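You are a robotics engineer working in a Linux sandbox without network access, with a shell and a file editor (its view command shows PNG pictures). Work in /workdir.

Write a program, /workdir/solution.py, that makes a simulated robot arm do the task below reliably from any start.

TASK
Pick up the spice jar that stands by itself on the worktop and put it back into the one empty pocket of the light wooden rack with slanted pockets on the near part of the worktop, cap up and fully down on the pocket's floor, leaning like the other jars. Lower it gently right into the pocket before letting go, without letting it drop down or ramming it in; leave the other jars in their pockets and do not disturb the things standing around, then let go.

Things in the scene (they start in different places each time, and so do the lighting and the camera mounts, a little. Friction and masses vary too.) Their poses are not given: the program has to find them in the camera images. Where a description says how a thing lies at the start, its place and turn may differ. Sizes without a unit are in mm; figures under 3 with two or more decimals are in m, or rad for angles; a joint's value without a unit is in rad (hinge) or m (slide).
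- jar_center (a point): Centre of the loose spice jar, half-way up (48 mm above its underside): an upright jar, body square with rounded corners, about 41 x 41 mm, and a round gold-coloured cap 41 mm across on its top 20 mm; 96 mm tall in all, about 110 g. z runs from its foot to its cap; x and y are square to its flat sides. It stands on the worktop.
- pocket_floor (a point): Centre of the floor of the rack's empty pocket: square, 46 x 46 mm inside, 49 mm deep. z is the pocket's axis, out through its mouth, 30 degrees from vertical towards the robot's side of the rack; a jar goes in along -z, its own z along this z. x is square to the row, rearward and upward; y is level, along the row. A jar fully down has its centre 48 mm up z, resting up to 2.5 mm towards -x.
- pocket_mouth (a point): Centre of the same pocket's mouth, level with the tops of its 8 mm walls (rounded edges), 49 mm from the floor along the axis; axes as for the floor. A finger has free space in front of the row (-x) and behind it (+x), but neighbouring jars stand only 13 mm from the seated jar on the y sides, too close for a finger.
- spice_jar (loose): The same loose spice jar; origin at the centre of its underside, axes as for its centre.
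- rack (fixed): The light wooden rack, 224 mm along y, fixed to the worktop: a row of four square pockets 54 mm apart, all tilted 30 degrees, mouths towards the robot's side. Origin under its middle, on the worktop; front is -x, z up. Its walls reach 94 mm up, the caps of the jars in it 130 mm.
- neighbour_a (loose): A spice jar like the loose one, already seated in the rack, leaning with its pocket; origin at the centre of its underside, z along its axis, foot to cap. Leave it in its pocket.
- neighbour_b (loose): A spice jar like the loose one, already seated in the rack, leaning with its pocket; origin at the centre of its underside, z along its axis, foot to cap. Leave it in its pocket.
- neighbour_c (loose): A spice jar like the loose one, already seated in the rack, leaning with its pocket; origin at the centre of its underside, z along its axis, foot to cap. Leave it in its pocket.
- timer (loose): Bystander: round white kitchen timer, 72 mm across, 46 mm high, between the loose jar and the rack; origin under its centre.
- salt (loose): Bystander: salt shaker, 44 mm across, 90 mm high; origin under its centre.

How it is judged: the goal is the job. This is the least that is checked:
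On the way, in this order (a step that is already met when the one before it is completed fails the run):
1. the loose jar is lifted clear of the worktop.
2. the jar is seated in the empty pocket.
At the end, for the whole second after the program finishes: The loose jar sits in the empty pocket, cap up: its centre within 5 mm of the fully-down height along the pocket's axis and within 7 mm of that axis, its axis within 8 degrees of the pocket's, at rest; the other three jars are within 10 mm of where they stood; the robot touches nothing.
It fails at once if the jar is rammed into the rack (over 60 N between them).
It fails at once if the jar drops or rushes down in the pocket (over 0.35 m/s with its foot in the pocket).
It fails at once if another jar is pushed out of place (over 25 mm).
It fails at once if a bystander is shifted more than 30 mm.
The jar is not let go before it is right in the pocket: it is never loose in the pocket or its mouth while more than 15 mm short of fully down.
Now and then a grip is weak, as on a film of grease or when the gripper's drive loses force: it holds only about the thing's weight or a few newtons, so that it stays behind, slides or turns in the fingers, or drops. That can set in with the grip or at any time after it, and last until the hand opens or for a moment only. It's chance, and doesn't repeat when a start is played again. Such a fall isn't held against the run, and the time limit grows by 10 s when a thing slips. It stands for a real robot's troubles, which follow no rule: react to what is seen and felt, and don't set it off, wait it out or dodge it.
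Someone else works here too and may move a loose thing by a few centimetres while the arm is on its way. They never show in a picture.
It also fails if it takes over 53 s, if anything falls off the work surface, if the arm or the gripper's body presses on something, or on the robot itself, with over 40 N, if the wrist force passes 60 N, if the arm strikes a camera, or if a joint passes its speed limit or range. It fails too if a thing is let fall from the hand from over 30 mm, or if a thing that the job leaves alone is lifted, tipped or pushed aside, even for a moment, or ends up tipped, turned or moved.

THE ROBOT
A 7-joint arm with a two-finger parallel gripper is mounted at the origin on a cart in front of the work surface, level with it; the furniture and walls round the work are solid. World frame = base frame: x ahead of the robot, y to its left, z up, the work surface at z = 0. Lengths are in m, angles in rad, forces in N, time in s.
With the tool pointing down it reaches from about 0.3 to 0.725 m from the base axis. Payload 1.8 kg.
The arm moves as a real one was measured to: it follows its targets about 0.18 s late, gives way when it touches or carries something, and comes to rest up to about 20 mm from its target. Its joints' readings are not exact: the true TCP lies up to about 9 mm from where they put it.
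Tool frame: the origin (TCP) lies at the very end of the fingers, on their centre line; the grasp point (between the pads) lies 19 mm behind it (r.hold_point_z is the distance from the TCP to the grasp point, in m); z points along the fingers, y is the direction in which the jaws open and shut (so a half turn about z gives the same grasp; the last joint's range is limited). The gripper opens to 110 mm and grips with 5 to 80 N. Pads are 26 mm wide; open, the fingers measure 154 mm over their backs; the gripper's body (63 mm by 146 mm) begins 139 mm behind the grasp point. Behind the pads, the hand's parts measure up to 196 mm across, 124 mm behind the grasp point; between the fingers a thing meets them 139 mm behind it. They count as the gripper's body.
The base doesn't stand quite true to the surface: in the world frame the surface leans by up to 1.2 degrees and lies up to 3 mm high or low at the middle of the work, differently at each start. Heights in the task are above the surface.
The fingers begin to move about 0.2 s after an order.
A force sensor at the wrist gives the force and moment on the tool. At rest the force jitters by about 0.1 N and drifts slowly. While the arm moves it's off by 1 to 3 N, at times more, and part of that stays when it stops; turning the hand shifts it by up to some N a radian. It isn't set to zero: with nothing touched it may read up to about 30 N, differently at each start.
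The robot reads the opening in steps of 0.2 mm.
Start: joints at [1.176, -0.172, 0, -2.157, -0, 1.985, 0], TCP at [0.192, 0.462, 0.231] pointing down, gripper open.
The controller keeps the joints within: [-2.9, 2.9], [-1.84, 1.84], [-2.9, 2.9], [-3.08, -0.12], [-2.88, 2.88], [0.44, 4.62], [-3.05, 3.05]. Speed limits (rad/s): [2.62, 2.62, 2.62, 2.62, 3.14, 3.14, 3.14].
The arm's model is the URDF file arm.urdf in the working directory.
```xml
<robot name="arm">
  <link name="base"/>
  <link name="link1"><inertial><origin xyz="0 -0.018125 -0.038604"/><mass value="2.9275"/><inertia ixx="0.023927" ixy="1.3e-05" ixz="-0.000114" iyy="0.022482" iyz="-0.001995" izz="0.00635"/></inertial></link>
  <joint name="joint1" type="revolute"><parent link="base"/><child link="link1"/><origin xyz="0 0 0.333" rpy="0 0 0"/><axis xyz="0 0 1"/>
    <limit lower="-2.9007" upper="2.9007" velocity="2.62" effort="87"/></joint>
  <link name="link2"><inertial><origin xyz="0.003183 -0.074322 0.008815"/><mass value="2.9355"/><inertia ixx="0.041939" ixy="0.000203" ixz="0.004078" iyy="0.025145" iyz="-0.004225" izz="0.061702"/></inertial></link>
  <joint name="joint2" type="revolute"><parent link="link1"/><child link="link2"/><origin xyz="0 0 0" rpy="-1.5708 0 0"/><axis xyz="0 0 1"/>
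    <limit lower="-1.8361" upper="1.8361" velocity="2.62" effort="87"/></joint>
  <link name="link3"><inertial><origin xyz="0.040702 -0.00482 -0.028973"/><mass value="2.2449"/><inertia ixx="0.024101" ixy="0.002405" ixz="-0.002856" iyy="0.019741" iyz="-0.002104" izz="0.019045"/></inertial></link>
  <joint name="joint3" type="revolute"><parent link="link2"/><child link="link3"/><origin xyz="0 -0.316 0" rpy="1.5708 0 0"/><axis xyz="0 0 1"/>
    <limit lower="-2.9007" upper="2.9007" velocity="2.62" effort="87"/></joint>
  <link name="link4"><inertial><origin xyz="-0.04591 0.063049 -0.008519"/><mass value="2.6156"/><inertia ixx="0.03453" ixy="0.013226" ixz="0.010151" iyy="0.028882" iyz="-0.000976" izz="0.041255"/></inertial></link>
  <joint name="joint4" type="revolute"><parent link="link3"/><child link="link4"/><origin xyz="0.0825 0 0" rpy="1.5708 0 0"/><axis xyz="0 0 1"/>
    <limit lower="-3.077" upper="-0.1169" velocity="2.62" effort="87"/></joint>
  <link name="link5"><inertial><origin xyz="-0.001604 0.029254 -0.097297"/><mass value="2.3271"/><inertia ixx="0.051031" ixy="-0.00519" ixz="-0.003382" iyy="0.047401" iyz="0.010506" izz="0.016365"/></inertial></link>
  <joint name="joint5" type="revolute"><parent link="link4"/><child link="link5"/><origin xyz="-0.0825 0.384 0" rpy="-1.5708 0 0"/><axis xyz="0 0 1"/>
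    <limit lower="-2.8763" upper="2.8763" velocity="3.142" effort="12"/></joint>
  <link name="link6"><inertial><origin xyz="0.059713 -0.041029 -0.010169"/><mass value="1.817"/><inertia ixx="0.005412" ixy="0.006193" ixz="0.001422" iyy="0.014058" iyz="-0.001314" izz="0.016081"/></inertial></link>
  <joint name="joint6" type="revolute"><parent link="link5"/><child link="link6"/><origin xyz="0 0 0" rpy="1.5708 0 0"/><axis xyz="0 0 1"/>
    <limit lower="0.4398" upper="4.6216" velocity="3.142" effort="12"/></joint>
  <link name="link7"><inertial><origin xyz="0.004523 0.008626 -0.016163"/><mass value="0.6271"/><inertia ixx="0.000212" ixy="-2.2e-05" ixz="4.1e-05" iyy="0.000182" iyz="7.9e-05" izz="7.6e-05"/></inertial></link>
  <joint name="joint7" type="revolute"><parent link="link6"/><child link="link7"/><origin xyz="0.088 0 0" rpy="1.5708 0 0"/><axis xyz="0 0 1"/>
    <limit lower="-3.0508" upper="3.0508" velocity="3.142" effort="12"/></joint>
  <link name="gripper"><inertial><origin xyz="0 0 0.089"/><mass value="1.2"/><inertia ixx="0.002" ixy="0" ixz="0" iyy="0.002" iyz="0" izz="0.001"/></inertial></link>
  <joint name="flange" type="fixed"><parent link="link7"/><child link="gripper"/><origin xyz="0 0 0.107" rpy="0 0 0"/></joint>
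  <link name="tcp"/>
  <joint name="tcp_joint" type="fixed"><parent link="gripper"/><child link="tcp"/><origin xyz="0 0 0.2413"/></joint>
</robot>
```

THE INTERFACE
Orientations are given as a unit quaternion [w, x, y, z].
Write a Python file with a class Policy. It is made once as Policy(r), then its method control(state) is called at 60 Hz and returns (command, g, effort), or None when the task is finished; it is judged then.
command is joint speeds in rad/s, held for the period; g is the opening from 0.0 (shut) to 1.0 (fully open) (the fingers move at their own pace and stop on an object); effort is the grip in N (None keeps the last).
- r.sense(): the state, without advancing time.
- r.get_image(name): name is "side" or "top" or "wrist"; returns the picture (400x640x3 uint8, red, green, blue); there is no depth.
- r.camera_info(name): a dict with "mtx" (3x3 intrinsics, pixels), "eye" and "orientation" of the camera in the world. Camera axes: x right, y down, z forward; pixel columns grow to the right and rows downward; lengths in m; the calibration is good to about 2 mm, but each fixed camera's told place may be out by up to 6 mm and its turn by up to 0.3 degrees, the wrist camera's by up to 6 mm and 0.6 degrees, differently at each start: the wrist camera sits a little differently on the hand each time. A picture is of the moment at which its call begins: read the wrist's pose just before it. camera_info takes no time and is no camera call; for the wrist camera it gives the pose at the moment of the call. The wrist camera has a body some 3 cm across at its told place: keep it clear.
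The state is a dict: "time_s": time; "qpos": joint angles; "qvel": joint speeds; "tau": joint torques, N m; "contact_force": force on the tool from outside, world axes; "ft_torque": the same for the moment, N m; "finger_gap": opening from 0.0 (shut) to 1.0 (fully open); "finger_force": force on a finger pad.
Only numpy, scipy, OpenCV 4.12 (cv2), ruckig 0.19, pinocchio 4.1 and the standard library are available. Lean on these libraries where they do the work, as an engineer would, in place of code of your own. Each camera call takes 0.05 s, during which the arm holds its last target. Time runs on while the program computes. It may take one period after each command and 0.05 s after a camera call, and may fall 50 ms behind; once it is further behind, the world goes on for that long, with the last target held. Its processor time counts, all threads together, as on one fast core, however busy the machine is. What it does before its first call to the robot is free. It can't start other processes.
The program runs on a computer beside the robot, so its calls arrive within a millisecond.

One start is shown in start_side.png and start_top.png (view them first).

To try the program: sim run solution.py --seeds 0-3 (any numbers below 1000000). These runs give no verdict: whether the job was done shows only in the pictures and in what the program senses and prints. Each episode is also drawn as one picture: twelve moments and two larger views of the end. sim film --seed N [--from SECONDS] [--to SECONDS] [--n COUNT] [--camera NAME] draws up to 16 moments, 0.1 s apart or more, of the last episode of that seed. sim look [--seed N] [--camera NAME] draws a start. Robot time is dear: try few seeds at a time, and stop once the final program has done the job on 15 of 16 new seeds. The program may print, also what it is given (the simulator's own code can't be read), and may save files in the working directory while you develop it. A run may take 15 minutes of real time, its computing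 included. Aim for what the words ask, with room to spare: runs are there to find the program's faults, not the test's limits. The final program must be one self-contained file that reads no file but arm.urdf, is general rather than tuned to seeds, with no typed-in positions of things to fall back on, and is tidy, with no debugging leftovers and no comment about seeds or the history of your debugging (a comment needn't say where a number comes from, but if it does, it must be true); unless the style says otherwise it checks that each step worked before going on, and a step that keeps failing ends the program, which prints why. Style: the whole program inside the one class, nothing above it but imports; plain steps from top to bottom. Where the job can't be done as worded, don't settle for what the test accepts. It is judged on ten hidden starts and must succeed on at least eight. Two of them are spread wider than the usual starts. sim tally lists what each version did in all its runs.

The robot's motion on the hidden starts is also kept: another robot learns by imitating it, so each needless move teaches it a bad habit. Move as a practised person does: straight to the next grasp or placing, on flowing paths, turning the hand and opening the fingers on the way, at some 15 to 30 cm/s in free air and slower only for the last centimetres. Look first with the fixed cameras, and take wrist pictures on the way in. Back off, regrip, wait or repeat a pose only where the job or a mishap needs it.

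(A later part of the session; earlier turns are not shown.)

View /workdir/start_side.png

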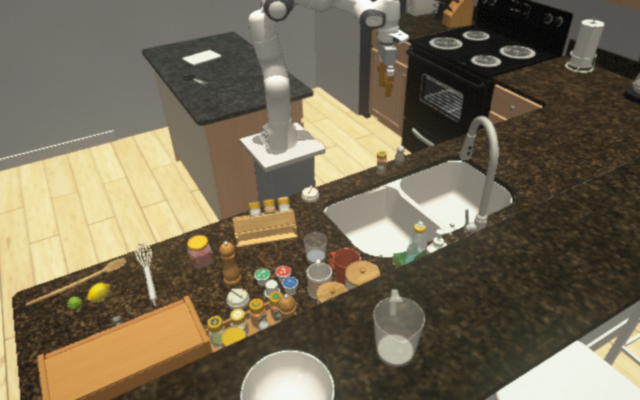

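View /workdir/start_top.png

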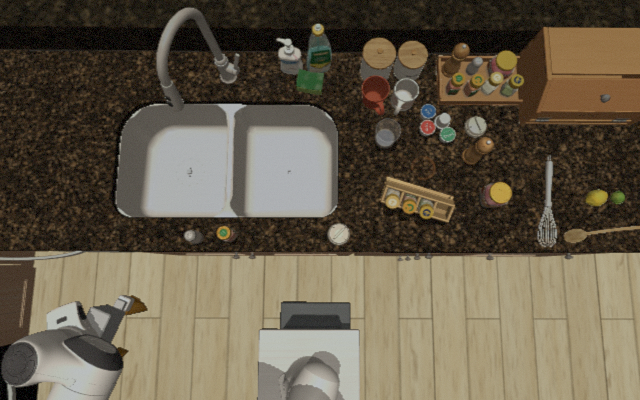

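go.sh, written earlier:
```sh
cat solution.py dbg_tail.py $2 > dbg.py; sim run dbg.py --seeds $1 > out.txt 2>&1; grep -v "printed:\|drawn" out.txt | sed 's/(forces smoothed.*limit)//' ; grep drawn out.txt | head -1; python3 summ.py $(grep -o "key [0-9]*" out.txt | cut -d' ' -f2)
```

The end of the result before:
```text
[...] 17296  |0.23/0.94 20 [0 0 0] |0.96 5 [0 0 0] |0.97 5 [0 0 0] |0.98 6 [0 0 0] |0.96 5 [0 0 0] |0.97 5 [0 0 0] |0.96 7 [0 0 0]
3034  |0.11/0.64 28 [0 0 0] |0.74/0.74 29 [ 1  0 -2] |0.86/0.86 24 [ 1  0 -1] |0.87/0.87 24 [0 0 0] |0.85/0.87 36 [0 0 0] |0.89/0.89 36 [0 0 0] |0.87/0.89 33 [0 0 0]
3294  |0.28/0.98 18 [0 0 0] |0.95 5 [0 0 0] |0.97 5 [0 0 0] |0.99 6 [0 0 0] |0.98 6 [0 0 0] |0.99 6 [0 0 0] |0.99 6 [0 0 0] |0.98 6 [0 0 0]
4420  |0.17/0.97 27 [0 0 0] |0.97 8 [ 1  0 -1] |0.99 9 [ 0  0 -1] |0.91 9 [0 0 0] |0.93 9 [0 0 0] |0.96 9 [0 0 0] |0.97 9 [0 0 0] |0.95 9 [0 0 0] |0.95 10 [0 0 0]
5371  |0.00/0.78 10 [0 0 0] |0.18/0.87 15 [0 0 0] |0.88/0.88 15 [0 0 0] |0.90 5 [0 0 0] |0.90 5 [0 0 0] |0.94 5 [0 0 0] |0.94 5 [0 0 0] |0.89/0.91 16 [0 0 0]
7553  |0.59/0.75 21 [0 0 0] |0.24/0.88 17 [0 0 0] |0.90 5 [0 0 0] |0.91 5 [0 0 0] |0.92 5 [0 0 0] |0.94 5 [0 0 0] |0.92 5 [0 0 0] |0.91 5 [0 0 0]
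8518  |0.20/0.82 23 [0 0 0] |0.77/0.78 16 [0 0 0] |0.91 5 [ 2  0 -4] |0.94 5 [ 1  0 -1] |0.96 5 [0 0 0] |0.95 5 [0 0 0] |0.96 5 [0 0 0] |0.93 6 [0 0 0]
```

```bash
cd /workdir && cat solution.py
```

```bash
cd /workdir && sim run solution.py --seeds 100 2>&1 | tail -30; cat mont.py; cat go.sh
```

```text
import itertools
from collections import deque
from types import SimpleNamespace

import cv2
import numpy as np
import pinocchio as pin
import ruckig
from scipy.spatial.transform import Rotation


class Policy:
    """Puts the loose spice jar back into the rack's empty pocket.

    The job is the generator `job`; each `yield` is one control period. Things are located by
    fitting their outlines to the pictures. A pose is [x, y, z, yaw, pitch, roll]. The hand's
    has zero angles with the fingers down and the jaws along x; the jar's is that of the top of
    its cap; the rack's is that of the middle of its row of mouths. `held` is the jar in the
    hand: the top of its cap in the tool frame, its swing about the jaws' axis and its twist.
    """

    class Mishap(Exception):
        """A step did not work; the text says why."""

    DT = 1 / 60
    DOWN = np.array([[0., 1, 0], [1, 0, 0], [0, 0, -1]])
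    FULL_GAP, PICK_GAP, RELEASE_GAP, EMPTY_GAP = 0.110, 0.068, 0.058, 0.030
    GRIP, TIGHT_GRIP = 40.0, 80.0
    FAST, LIFT, NEAR, SLOW, CREEP = 0.26, 0.19, 0.14, 0.05, 0.012

    JAR_HEIGHT, JAR_WIDTH, JAR_WEIGHT, STICKER_RADIUS = 0.096, 0.041, 1.1, 0.0124
    POCKET_DEPTH, POCKET_PITCH, MOUTH_HEIGHT, LEAN = 0.049, 0.054, 0.079, np.radians(30)
    GRIP_DEPTH = 0.039              # fingertips below the cap's top: they stay outside the pocket
    HOVER, ENTRY = 0.088, 0.012     # the jar's foot above the mouth, along the pocket's axis
    CARRY_HEIGHT = 0.14             # the jar's foot above the worktop

    # Weights on red, green and blue that make a thing brighter than what is around it.
    WOOD, GOLD, GREEN = (1, 0, -1), (-0.22, 1, -1), (-1, 1, 0)
    GLASS, FINGER = (-0.57, 0, 1), (0, 0, -1)
    GRID = 0.005
    RACK_SPREAD = np.diag([0.012, 0.012, 0.007, 0.015, 0.012, 0.012]) ** 2     # after the top picture

    # A model of the arm's servo that agrees with its recorded motion.
    DELAY = 0.10
    JOINT_STIFFNESS = np.diag([40., 30, 50, 25, 35, 25, 10])
    JOINT_DAMPING = np.diag([4., 6, 5, 5, 3, 2, 1])
    FLANGE_STIFFNESS = np.diag([400., 400, 400, 15, 15, 15])
    FLANGE_DAMPING = np.diag([37., 37, 37, 2, 2, 2])
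    ROTOR_INERTIA = np.diag([0.15, 0.1, 0.1, 0.12, 0.06, 0.04, 0.035])
    FRICTION = np.array([0.65, 0.9, 0.93, 0.77, 0.88, 0.75, 0.34])
    LOWER = np.array([-2.9, -1.84, -2.9, -3.08, -2.88, 0.44, -3.05])
    UPPER = np.array([2.9, 1.84, 2.9, -0.12, 2.88, 4.62, 3.05])
    ELBOW_OUT = 0.25

    def __init__(self, r):
        self.r = r
        self.model = pin.buildModelFromUrdf("arm.urdf")
        self.data = self.model.createData()
        self.tcp = self.model.getFrameId("tcp")
        self.flange = self.model.getFrameId("gripper")
        self.make_shapes()
        self.mount = (np.eye(3), np.zeros(3))
        self.opening, self.effort = self.FULL_GAP, self.GRIP
        self.held = None
        self.worktop = 0.0
        self.touching = False
        self.forces = deque(maxlen=15)
        self.steps = self.job()

        self.state = r.sense()
        self.now = self.state["time_s"]
        self.q_sent = self.state["qpos"].copy()
        self.q_trim = np.zeros(7)
        self.stay()
        self.home = self.goal.copy()

    def control(self, state):
        stood_still = max(state["time_s"] - self.now - self.DT, 0.0)   # during a long computation
        self.strokes = [(start + stood_still, stroke) for start, stroke in self.strokes]
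        self.state, self.now = state, state["time_s"]
        self.forces.append(state["contact_force"])
        try:
            next(self.steps)
        except StopIteration:
            return None
        except self.Mishap as why:
            print(f"Giving up: {why}.")
            return None
        return self.servo(), self.opening / self.FULL_GAP, self.effort

    # ------------------------------------------------------------------ the job

    def job(self):
        self.calibrate_wrist_camera()
        top = self.picture("top")
        self.find_rack(top)
        jar = self.find_jar(top)
        if jar is None:
            raise self.Mishap("the loose jar is not to be seen")
        self.find_bystanders(top, jar)

        for _ in range(5):
            try:
                yield from self.reach_for(jar)
                yield from self.grip()
                yield from self.carry()
                yield from self.insert()
                yield from self.let_go()
                print("The jar is in its pocket.")
                return
            except self.Mishap as why:
                print(f"At {self.now:.1f} s: {why}.")
            yield from self.free_hand()
            jar = yield from self.look_for_jar()
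            if jar is None:
                print("The jar is in its pocket.")
                return
        raise self.Mishap("five tries have failed")

    def reach_for(self, jar):
        """Go to the standing jar and down around it, following it with the wrist camera."""
        def over(height):
            return jar + (0, 0, height, 0, 0, 0)

        here = self.reference()[0]
        close = np.linalg.norm(here[:2] - jar[:2]) < 0.008
        above = min(here[2] - jar[2], 0.07) if close else 0.07
        self.go(over(above), self.FAST)
        arrival, looked, seen, descending = self.end_time(), -1.0, False, False
        while not descending or self.reference()[0][2] > jar[2] - 0.005:
            if self.now > arrival + (4.0 if seen else 0.7):
                raise self.Mishap("the jar is not under the hand")
            if self.now > looked + 0.2 and np.linalg.norm(self.reference()[0][:2] - jar[:2]) < 0.10:
                found = self.sight_jar(self.picture("wrist"), jar)
                looked = self.now
                if found is not None:
                    clearance = self.reference()[0][2] - jar[2]
                    moved = descending and np.linalg.norm(found[:2] - jar[:2]) > max(0.008, 0.3 * clearance)
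                    jar, seen, self.opening = found, True, self.PICK_GAP
                    if moved:
                        descending, above = False, max(clearance, 0.03)
                    self.go(over(-self.GRIP_DEPTH if descending else above), self.FAST, replace=moved)
            left = self.goal - self.reference(np.clip(6 * above, 0, 0.4))[0]
            if seen and not descending and np.linalg.norm(left[:2]) < 0.004 and abs(left[3]) < 0.3:
                descending = True
                self.zero_force()
                self.go(over(-self.GRIP_DEPTH), self.NEAR)
            if descending:
                self.check_free()
            yield
        yield from self.finish(-0.15, self.check_free)
        self.worktop = jar[2] - self.JAR_HEIGHT
        self.free_spot = jar

    def grip(self):
        self.opening, self.effort = 0.0, self.GRIP
        yield from self.wait(0.3)
        deadline = self.now + 0.4
        while self.state["finger_force"] < 0.5 * self.GRIP and self.now < deadline:
            yield
        self.held = np.array([0, 0, -self.GRIP_DEPTH, 0, 0])
        self.sight_held_jar(self.picture("wrist"), anew=True)
        self.gripped = self.held
        if self.state["finger_gap"] * self.FULL_GAP > self.JAR_WIDTH + 0.003:
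            raise self.Mishap("the fingers are not on the jar's flat sides")

    def carry(self):
        """Lift the jar and bring it in one arc to just above the empty pocket."""
        start = self.goal
        self.go(start + (0, 0, self.CARRY_HEIGHT, 0, 0, 0), self.LIFT)
        height, looked, deadline = None, self.now + 0.05, self.now + 7
        while height != self.ENTRY or self.foot_in_pocket()[2] > self.ENTRY + 0.025:
            self.check_grip()
            here = self.reference()[0]
            under_way = height is not None and not self.near_pocket()
            if self.now > looked + (0.6 if under_way else 0.25):
                self.watch()
                looked = self.now
                if height is not None:
                    self.go(self.pose_in_pocket(height), self.NEAR)
            weak = self.state["finger_force"] < 0.4 * self.GRIP or self.held[2] > self.gripped[2] + 0.005
            if weak and np.linalg.norm(here[:2] - start[:2]) < 0.012:
                raise self.Mishap("the grip is too weak to set off with")
            if self.now > deadline:
                raise self.Mishap("the wrist camera cannot make out the rack")

            left = np.linalg.norm((self.goal - self.reference(0.2)[0])[:3])
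            if height is None and here[2] > start[2] + 0.035:
                height = self.HOVER
                self.go(self.pose_in_pocket(height), self.FAST)
            elif height == self.HOVER and left < 0.005 and self.rack_seen:
                height = self.ENTRY
                self.go(self.pose_in_pocket(height), 0.10)
            yield

    def insert(self):
        """Lower the jar to the pocket's floor.

        If it catches, draw it back and aim where the rim pushed it or, failing that, to each
        side in turn.
        """
        aim = np.zeros(2)
        for next_side in 0.0035 * np.array([(0, 1), (0, -1), (1, 0), (-1, 0), (0, 0)]):
            yield from self.line_up(aim)
            force = yield from self.lower(aim)
            self.stay()
            self.watch()
            short = self.foot_in_pocket()[2] + self.POCKET_DEPTH
            if short < 0.005:
                return
            print(f"At {self.now:.1f} s: the jar caught {1000 * short:.0f} mm short of the floor.")
            if self.held[2] < self.gripped[2] - 0.005:
                raise self.Mishap("the jar has been pushed up between the fingers")
            sideways = np.linalg.norm(force[:2])
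            aim = aim + 0.0025 * force[:2] / sideways if sideways > max(3.0, 0.35 * force[2]) else next_side
            self.go(self.pose_in_pocket(self.ENTRY, aim), self.SLOW)
            yield from self.finish(-0.1, self.check_grip)
            self.touching = False
            self.sight_held_jar(self.picture("wrist"), anew=True)
        raise self.Mishap("the jar keeps catching in the pocket")

    def line_up(self, aim):
        """Go on only when a fresh picture has the jar's foot on the pocket's axis."""
        self.watch()
        self.go(self.pose_in_pocket(self.ENTRY, aim), self.SLOW)
        looked, deadline = self.now, self.now + 3
        while not self.rack_seen or np.linalg.norm(self.foot_in_pocket()[:2] - aim) > 0.002:
            self.check_grip()
            if self.now > deadline:
                raise self.Mishap("the jar cannot be lined up with the pocket")
            if self.now > looked + 0.3:
                self.watch()
                looked = self.now
                self.go(self.pose_in_pocket(self.ENTRY, aim), self.SLOW)
            yield

    def lower(self, aim):
        """Move down the pocket, creeping at the end, until the jar meets something.

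        Returns the force on it in the pocket's axes.
        """
        self.zero_force()
        height, looked, creeping = 0.005 - self.POCKET_DEPTH, self.now, False
        self.go(self.pose_in_pocket(height, aim), self.SLOW)
        while True:
            self.check_grip()
            foot = self.foot_in_pocket()[2]
            force = self.force() @ self.pocket()[1]
            self.touching = np.linalg.norm(force) > 2.5
            if force[2] > (3.0 if foot < 0.005 - self.POCKET_DEPTH else 8.0) or not self.strokes:
                return force
            if self.now > looked + 0.3 and foot > -0.03:
                self.watch()
                looked = self.now
                self.go(self.pose_in_pocket(height, aim), self.SLOW)
            if not creeping and np.linalg.norm((self.goal - self.reference(0.1)[0])[:3]) < 0.001:
                creeping, height = True, -self.POCKET_DEPTH - 0.009
                self.go(self.pose_in_pocket(height, aim), self.CREEP)
            yield

    def let_go(self):
        self.opening, self.held = self.RELEASE_GAP, None
        yield from self.wait(0.3)
        self.touching = False
        self.go(self.goal + np.r_[0.07 * self.pocket()[1][:, 2], 0, 0, 0], self.NEAR)
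        yield from self.finish()
        if not self.jar_is_seated(self.picture("wrist")):
            raise self.Mishap("the jar does not sit in its pocket")

    def free_hand(self):
        """After a mishap: stop, stand the jar where it stood if it is still held, and open."""
        self.brake()
        self.touching = False
        if self.held is not None:
            try:
                yield from self.set_down()
            except self.Mishap as why:
                print(f"At {self.now:.1f} s: {why}.")
                self.brake()
        self.opening, self.held = self.PICK_GAP, None
        yield from self.wait(0.45)

    def set_down(self):
        def over(height):
            return self.pose_for_jar(self.free_spot[:3] + (0, 0, height), self.rotation(self.free_spot[3:]))

        if np.linalg.norm((self.goal - over(0))[:2]) > 0.05:
            yield from self.wait(0.4, self.check_grip)
            if np.linalg.norm(self.foot_in_pocket()[:2]) < 0.03:
                self.go(self.pose_in_pocket(self.HOVER), self.NEAR)
            else:
                self.go(np.r_[self.goal[:2], max(self.goal[2], over(self.CARRY_HEIGHT)[2]), self.goal[3:]], self.NEAR)
            yield from self.finish(-0.3, self.check_grip)
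            self.go(over(self.CARRY_HEIGHT), self.FAST)
            yield from self.finish(-0.3, self.check_grip)
        self.zero_force()
        while True:
            self.check_grip()
            self.watch()
            hand, axes = self.kinematics(self.state["qpos"])
            clear = (hand + axes @ self.jar_in_hand(self.held)[0])[2] - self.worktop
            if clear < 0.002:
                return self.brake()
            if self.force()[2] > 6:
                return self.stay()
            self.go(over(-0.002), np.clip(2.5 * clear, 0.02, self.NEAR), replace=True)
            yield from self.wait(0.15, self.check_grip)

    def look_for_jar(self):
        """The jar's pose after a mishap, or None if it has ended up seated in its pocket."""
        view = self.picture("wrist")
        jar = self.find_jar(view)
        if jar is not None and np.linalg.norm(jar[:2] - self.goal[:2]) < 0.008 and abs(self.goal[4]) < 0.1:
            return np.r_[jar[:3], self.goal[3], 0, 0]

        backed_off = self.goal - np.r_[0.07 * view.hand_axes[:, 2], 0, 0, 0]
        aloft = np.r_[self.goal[:2], 0.28, 0, 0, 0]
        for camera, pose, speed in (("wrist", backed_off, self.NEAR), ("wrist", aloft, self.FAST),
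                                    ("top", self.home, self.FAST)):
            self.go(pose, speed)
            yield from self.finish(-0.1)
            self.opening = self.FULL_GAP
            view = self.picture(camera)
            if self.jar_is_seated(view):
                return None
            jar = self.find_jar(view)
            if jar is not None:
                return jar
        raise self.Mishap("the jar is neither in its pocket nor standing on the worktop")
< truncated lines 330-618 >
...))
        return values > low + share * (high - low)

    def outline(self, view, parts, hidden, margin):
        """Visible points on the outlines of parts, a list of (convex body, colour or None).

        Each has its pixel, outward normal and colour, and lies a share of the way between two
        corners, which are numbered through all the bodies.
        """
        pixels = [self.project(view, body) for body, _ in parts]
        hulls = [cv2.convexHull(p.astype(np.float32), returnPoints=False)[:, 0] for p in pixels]
        starts = np.cumsum([0] + [len(p) for p in pixels])
        size = np.array(hidden.shape[::-1])
        pieces = []
        for k, (_, colour) in enumerate(parts):
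            if colour is None:
                continue
            covered = hidden.copy()
            for j, (_, other) in enumerate(parts):
                if j != k and (colour in (self.WOOD, self.GLASS) or other == colour):
                    cv2.fillConvexPoly(covered, pixels[j][hulls[j]].round().astype(np.int32), 1)
            corners = np.c_[hulls[k], np.roll(hulls[k], -1)]
            sides = pixels[k][corners[:, 1]] - pixels[k][corners[:, 0]]
            lengths = np.linalg.norm(sides, axis=1)
            ends = np.cumsum(lengths)
            along = np.arange(1, min(ends[-1], 4000), 4.0)
            side = np.searchsorted(ends, along)
            share = (1 - (ends[side] - along) / lengths[side])[:, None]
            pixel = pixels[k][corners[side, 0]] + share * sides[side]
            normal = sides[side, ::-1] * (1, -1) / lengths[side, None]
            shown = np.all((pixel > margin) & (pixel < size - 1 - margin), axis=1)
            for out in (0, 2.5):
                column, row = np.clip((pixel + out * normal).round().astype(int), 0, size - 1).T
                shown &= covered[row, column] == 0
            piece = (pixel, normal, np.tile(colour, (len(side), 1)), corners[side] + starts[k], share)
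            pieces.append([values[shown] for values in piece])
        return map(np.concatenate, zip(*pieces))

    def best_shift(self, view, parts, in_front):
        """The sideways move, up to 40 pixels, that lays the parts' outlines best on edges."""
        pixel, normal, colour, _, _ = self.outline(view, parts, self.silhouette(view, in_front), 5)
        if len(pixel) < 20:
            return np.zeros(3)
        pixel, normal, colour = pixel[::2], normal[::2], colour[::2]
        shifts = np.array(list(itertools.product(np.arange(-40, 41, 3.0), repeat=2)))
        inner, outer = (cv2.remap(view.rgb, (shifts[:, None] + pixel + out * normal).astype(np.float32),
                                  None, cv2.INTER_NEAREST) for out in (-3, 3))
        contrast = np.einsum("snc,nc->sn", inner - outer, colour.astype(np.float32))
        best = shifts[np.clip(contrast, -10, 25).sum(axis=1).argmax()]
        depth = (parts[0][0].mean(axis=0) - view.eye) @ view.axes[:, 2]
        return view.axes[:, :2] @ best * depth / view.mtx[0, 0]

    def edges(self, view, pixel, normal, colour, reach):
        """The steepest fall in colour along each normal within `reach` pixels, and whether it is clear."""
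        offsets = np.arange(-reach - 1.5, reach + 1.6, 0.5)
        across = (pixel[:, None] + offsets[:, None] * normal[:, None]).astype(np.float32)
        profile = np.einsum("noc,nc->no", cv2.remap(view.rgb, across, None, cv2.INTER_LINEAR), colour)
        fall = profile[:, :-4] - profile[:, 4:]
        peak = fall[:, 1:-1].argmax(axis=1) + 1
        before, at, after = (fall[np.arange(len(peak)), peak + i] for i in (-1, 0, 1))
        offset = offsets[peak + 2] + 0.25 * (after - before) / np.maximum(2 * at - before - after, 1e-3)
        return pixel + offset[:, None] * normal, (at > 6) & (at >= before) & (at >= after)

    def fit(self, view, parts, prior, spread, reaches, in_front=()):
        """Fit the outlines of parts(x) to the picture's edges, given a prior x and its covariance.

        Returns x, its covariance, and the count and the share of outline points that agree.
        """
        hidden = self.silhouette(view, in_front)
        x, information = prior.copy(), np.linalg.inv(spread)
        for reach in reaches:
            pixel, normal, colour, corners, share = self.outline(view, parts(x), hidden, reach + 2)
            found, clear = self.edges(view, pixel, normal, colour, reach) if len(pixel) else ((), [])
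            if np.sum(clear) < 6:
                return SimpleNamespace(x=prior, spread=spread, count=0, agreement=0.0)

            def misses(x):
                ends = self.project(view, np.vstack([body for body, _ in parts(x)]))[corners]
                return np.sum((ends[:, 0] * (1 - share) + ends[:, 1] * share - found) * normal, axis=1)[clear]

            left = miss = misses(x)
            slope = np.stack([misses(x + 1e-5 * e) - miss for e in np.eye(len(x))], axis=1) / 1e-5
            for _ in range(5):
                weight = 0.25 / (1 + (left / max(0.7, 1.5 * np.median(abs(left)))) ** 2)
                certainty = slope.T @ (weight[:, None] * slope) + information
                step = -np.linalg.solve(certainty, slope.T @ (weight * miss) + information @ (x - prior))
                left = miss + slope @ step
            x = x + step
        count = int(np.sum(abs(left) < 1))
        return SimpleNamespace(x=x, spread=np.linalg.inv(certainty), count=count, agreement=count / len(pixel))

    # ------------------------------------------------------------------ shapes

    def make_shapes(self):
        """The convex bodies that make up the jar, the rack and the jars in it."""
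        self.lean = self.rotation((0, -self.LEAN, 0))
        self.cap_shape = np.vstack([self.disc(0.0201, 0), self.disc(0.0201, -0.0213)])
        self.sticker_shape = self.disc(self.STICKER_RADIUS, 0)
        rings = [self.disc(radius, z) for radius, z in ((0.008, -0.029), (0.008, -0.093), (0.005, -0.096))]
        self.body_shape = np.vstack([ring + np.sign(ring) * (0.0123, 0.0123, 0) for ring in rings])
        base = -self.MOUTH_HEIGHT
        self.rack_wood = [self.box((-0.031, 0.031), (-0.112, 0.112), (-0.057, 0), 0.003) @ self.lean.T,
                          self.box((-0.0103, 0.0746), (-0.112, 0.112), (base, base + 0.0105), 0.001),
                          self.box((0.059, 0.069), (-0.112, 0.112), (base, base + 0.033), 0.001)]
        cap = np.vstack([self.disc(0.0206, 0.047), self.disc(0.0206, 0.027)])
        body = self.box((-0.021, 0.021), (-0.021, 0.021), (0, 0.025), 0.006)
        self.rack_jars = [[(self.in_pocket(cap, k), self.GOLD), (self.in_pocket(body, k), None)] for k in range(4)]

    def in_pocket(self, points, k):
        """From the mouth of pocket k, where a resting jar's axis passes, to the rack's frame."""
        return (points + (-0.0025, (k - 1.5) * self.POCKET_PITCH, 0)) @ self.lean.T

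    def rack_parts(self, pose):
        parts = [(body, self.WOOD) for body in self.rack_wood]
        for k, jar in enumerate(self.rack_jars):
            if k != self.empty:
                parts += [(body, None if self.empty is None else colour) for body, colour in jar]
        return [(self.placed(pose, body), colour) for body, colour in parts]

    def jar_parts(self, cap, axes):
        return [(body @ axes.T + cap, colour) for body, colour in
                ((self.cap_shape, self.GOLD), (self.sticker_shape, self.GREEN), (self.body_shape, self.GLASS))]

    def fingers(self, gap):
        profile = [(0, 0), (0.011, -0.02), (0.0208, -0.04), (0.035, -0.08), (0.045, -0.13), (0, -0.13)]
        return np.array([[(x, side * (gap / 2 + y), z) for y, z in profile for x in (-0.013, 0.013)]
                         for side in (-1, 1)])

    def hand_shapes(self, view):
        """The fingers, and the jar if it is between them, in the world."""
        bodies = list(self.fingers(view.gap))
        if self.held is not None:
            axes = self.jar_in_hand(self.held)[1]
            bodies.append(np.vstack([self.cap_shape, self.body_shape]) @ axes.T + self.held[:3])
        return [body @ view.hand_axes.T + view.hand for body in bodies]

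    def box(self, x, y, z, rounding=0.0):
        signs = np.array(list(itertools.product((-1, 1), repeat=3)))
        inner = np.mean([x, y, z], axis=1) + signs * (np.ptp([x, y, z], axis=1) / 2 - rounding)
        bulges = np.vstack([np.eye(3), (1 - np.eye(3)) * np.sqrt(0.5)])
        return np.vstack([inner + rounding * signs * bulge for bulge in bulges])

    def disc(self, radius, z):
        angles = (np.arange(32) + 0.5) * np.pi / 16
        return np.c_[radius * np.cos(angles), radius * np.sin(angles), np.full(32, z)]

    def placed(self, pose, points):
        return points @ self.rotation(pose[3:]).T + pose[:3]

    def rotation(self, angles):
        yaw, pitch, roll = angles
        return pin.rpy.rpyToMatrix(float(roll), float(pitch), float(yaw))

    # ------------------------------------------------------------------ moving

    def go(self, goal, speed, replace=False):
        """Make `goal` the hand's goal.

        The stroke to it blends with those still under way, or takes over from them.
        """
        move = ruckig.InputParameter(6)
        start = self.goal
        if replace:
            start, move.current_velocity, move.current_acceleration = self.reference()
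            self.strokes = []
        way = start - goal
        share = np.maximum(abs(way[:3]) / max(np.linalg.norm(way[:3]), 1e-9), 0.5)
        move.current_position = way
        move.target_position = np.zeros(6)
        move.max_velocity = np.r_[speed * share, 1.1, 0.45, 0.45]
        move.max_acceleration = np.r_[0.9 * share, [3.5] * 3]
        move.max_jerk = np.r_[5 * share, [20] * 3]
        move.synchronization = ruckig.Synchronization.Phase
        stroke = ruckig.Trajectory(6)
        ruckig.Ruckig(6).calculate(move, stroke)
        self.strokes.append((self.now, stroke))
        self.goal = np.array(goal, float)

    def brake(self):
        pose, speed, _ = self.reference()
        self.go(pose + 0.2 * speed, self.FAST, replace=True)

    def stay(self):
        """Stop pressing: make the place where the hand now is its goal."""
        self.q_ref = self.state["qpos"].copy()
        self.history = deque([(self.now, self.q_ref)], maxlen=20)
        self.goal = self.hand_pose(*self.kinematics(self.q_ref))
        self.strokes = []

    def reference(self, ahead=0.0):
        """Pose, speed and acceleration that the strokes ask for."""
        total = np.zeros((3, 6))
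        total[0] = self.goal
        for start, stroke in self.strokes:
            total += stroke.at_time(min(self.now + ahead - start, stroke.duration))
        return total

    def end_time(self):
        return max([start + stroke.duration for start, stroke in self.strokes], default=self.now) + self.DELAY

    def wait(self, seconds, check=None):
        until = self.now + seconds
        while self.now < until:
            if check:
                check()
            yield

    def finish(self, extra=0.0, check=None):
        """Wait for the arm to complete its strokes, and `extra` seconds more or less."""
        yield from self.wait(self.end_time() + extra - self.now, check)

    def servo(self):
        """Joint speeds that take the arm along the strokes, allowing for its lag and friction."""
        self.strokes = [(start, stroke) for start, stroke in self.strokes if self.now < start + stroke.duration]
        self.q_ref = self.solve_joints(self.q_ref, self.reference()[0])
        q_next = self.solve_joints(self.q_ref, self.reference(0.04)[0])
        q_later = self.solve_joints(q_next, self.reference(0.08)[0])
        speed = (q_next - self.q_ref) / 0.04
        acceleration = (q_later - 2 * q_next + self.q_ref) / 0.04 ** 2

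        self.history.append((self.now, self.q_ref))
        times, path = map(np.array, zip(*self.history))
        error = np.array([np.interp(self.now - self.DELAY, times, q) for q in path.T]) - self.state["qpos"]
        if not self.touching:
            self.q_trim = np.clip(self.q_trim + 2.0 * self.DT * np.clip(error, -0.008, 0.008), -0.04, 0.04)

        jacobian = self.jacobian(self.q_ref, self.flange)
        stiffness = self.JOINT_STIFFNESS + jacobian.T @ self.FLANGE_STIFFNESS @ jacobian
        damping = self.JOINT_DAMPING + jacobian.T @ self.FLANGE_DAMPING @ jacobian
        inertia = pin.crba(self.model, self.data, self.q_ref) + self.ROTOR_INERTIA
        torque = inertia @ acceleration + damping @ speed + self.FRICTION * np.tanh((speed + 6 * error) / 0.02)
        if self.held is not None:
            torque += self.JAR_WEIGHT * self.jacobian(self.q_ref, self.tcp)[2]
        wanted = self.q_ref + np.linalg.solve(stiffness, torque) + 0.3 * error + self.q_trim
        wanted = np.clip(wanted, self.LOWER + 0.02, self.UPPER - 0.02)
        command = np.clip(speed + 0.5 * ((wanted - self.q_sent) / self.DT - speed), -2.0, 2.0)
        self.q_sent = self.q_sent + command * self.DT
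        return command

    def solve_joints(self, q, pose):
        """The joints near q that put the hand at this pose.

        As the hand leans for the pocket the elbow swings out, because with the elbow up the
        shoulder and the wrist can be singular together there.
        """
        elbow = self.elbow_offset(q)
        short = self.ELBOW_OUT * pose[4] / self.LEAN - elbow
        if pose[4] < -0.02 and short < 0:
            spare = np.linalg.svd(self.jacobian(q, self.tcp))[2][-1]
            slope = (self.elbow_offset(q + 0.01 * spare) - elbow) / 0.01
            way = pose - self.hand_pose(*self.kinematics(q))
            travel = np.linalg.norm(way[:3]) + 0.25 * abs(way[4])
            q = q + spare * travel * np.clip(40 * short * slope / (slope ** 2 + 0.003), -4.5, 4.5)
        turn = self.rotation(pose[3:]) @ self.DOWN
        for _ in range(2):
            place, axes = self.kinematics(q)
            jacobian = self.jacobian(q, self.tcp)
            miss = np.r_[pose[:3] - place, pin.log3(turn @ axes.T)]
            q = q + jacobian.T @ np.linalg.solve(jacobian @ jacobian.T + np.diag([1e-5] * 3 + [1e-3] * 3), miss)
        return np.clip(q, self.LOWER + 0.06, self.UPPER - 0.06)

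    def elbow_offset(self, q):
        """How far the elbow is to the left of the upright plane through shoulder and wrist."""
        pin.forwardKinematics(self.model, self.data, q)
        elbow, wrist = self.data.oMi[4].translation, self.data.oMi[6].translation
        return (wrist[0] * elbow[1] - wrist[1] * elbow[0]) / np.hypot(*wrist[:2])

    def kinematics(self, q):
        pin.framesForwardKinematics(self.model, self.data, q)
        frame = self.data.oMf[self.tcp]
        return frame.translation.copy(), frame.rotation.copy()

    def jacobian(self, q, frame):
        return pin.computeFrameJacobian(self.model, self.data, q, frame, pin.LOCAL_WORLD_ALIGNED)

    def hand_pose(self, place, axes):
        return np.r_[place, pin.rpy.matrixToRpy(axes @ self.DOWN)[::-1]]
```

```text
seed 100: ran (11.03 s, 0.08 s of it while the program computed)
  peaks (forces smoothed over 0.04 s; joint_speed as a share of its limit): {'wrist_N': 4.99, 'joint_speed': 0.47}
  printed:
    The jar is in its pocket.
seed 100 drawn, picture: /workdir/pics/film_60_100.png
1 run
import cv2,re,sys,numpy as np
from u import grid
o=[]
for s,f in re.findall(r'seed (\d+) drawn, picture: (\S+)',open(sys.argv[1]).read()):
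    im=cv2.imread(f)[675:]; a=np.hstack([im[:,170:430],im[130:330,620:1200].repeat(1,0)[:, :0].reshape(200,0,3).sum(1,keepdims=True).astype('u1')[:0].reshape(450,0,3),im[:,700:1100]])
    a=a.copy(); cv2.putText(a,s,(5,30),0,1,(0,255,255),2); o.append(a)
cv2.imwrite('m.png',grid(o,3))
cat solution.py dbg_tail.py $2 > dbg.py; sim run dbg.py --seeds $1 > out.txt 2>&1; grep -v "printed:\|drawn" out.txt | sed 's/(forces smoothed.*limit)//' ; grep drawn out.txt | head -1; python3 summ.py $(grep -o "key [0-9]*" out.txt | cut -d' ' -f2)
```

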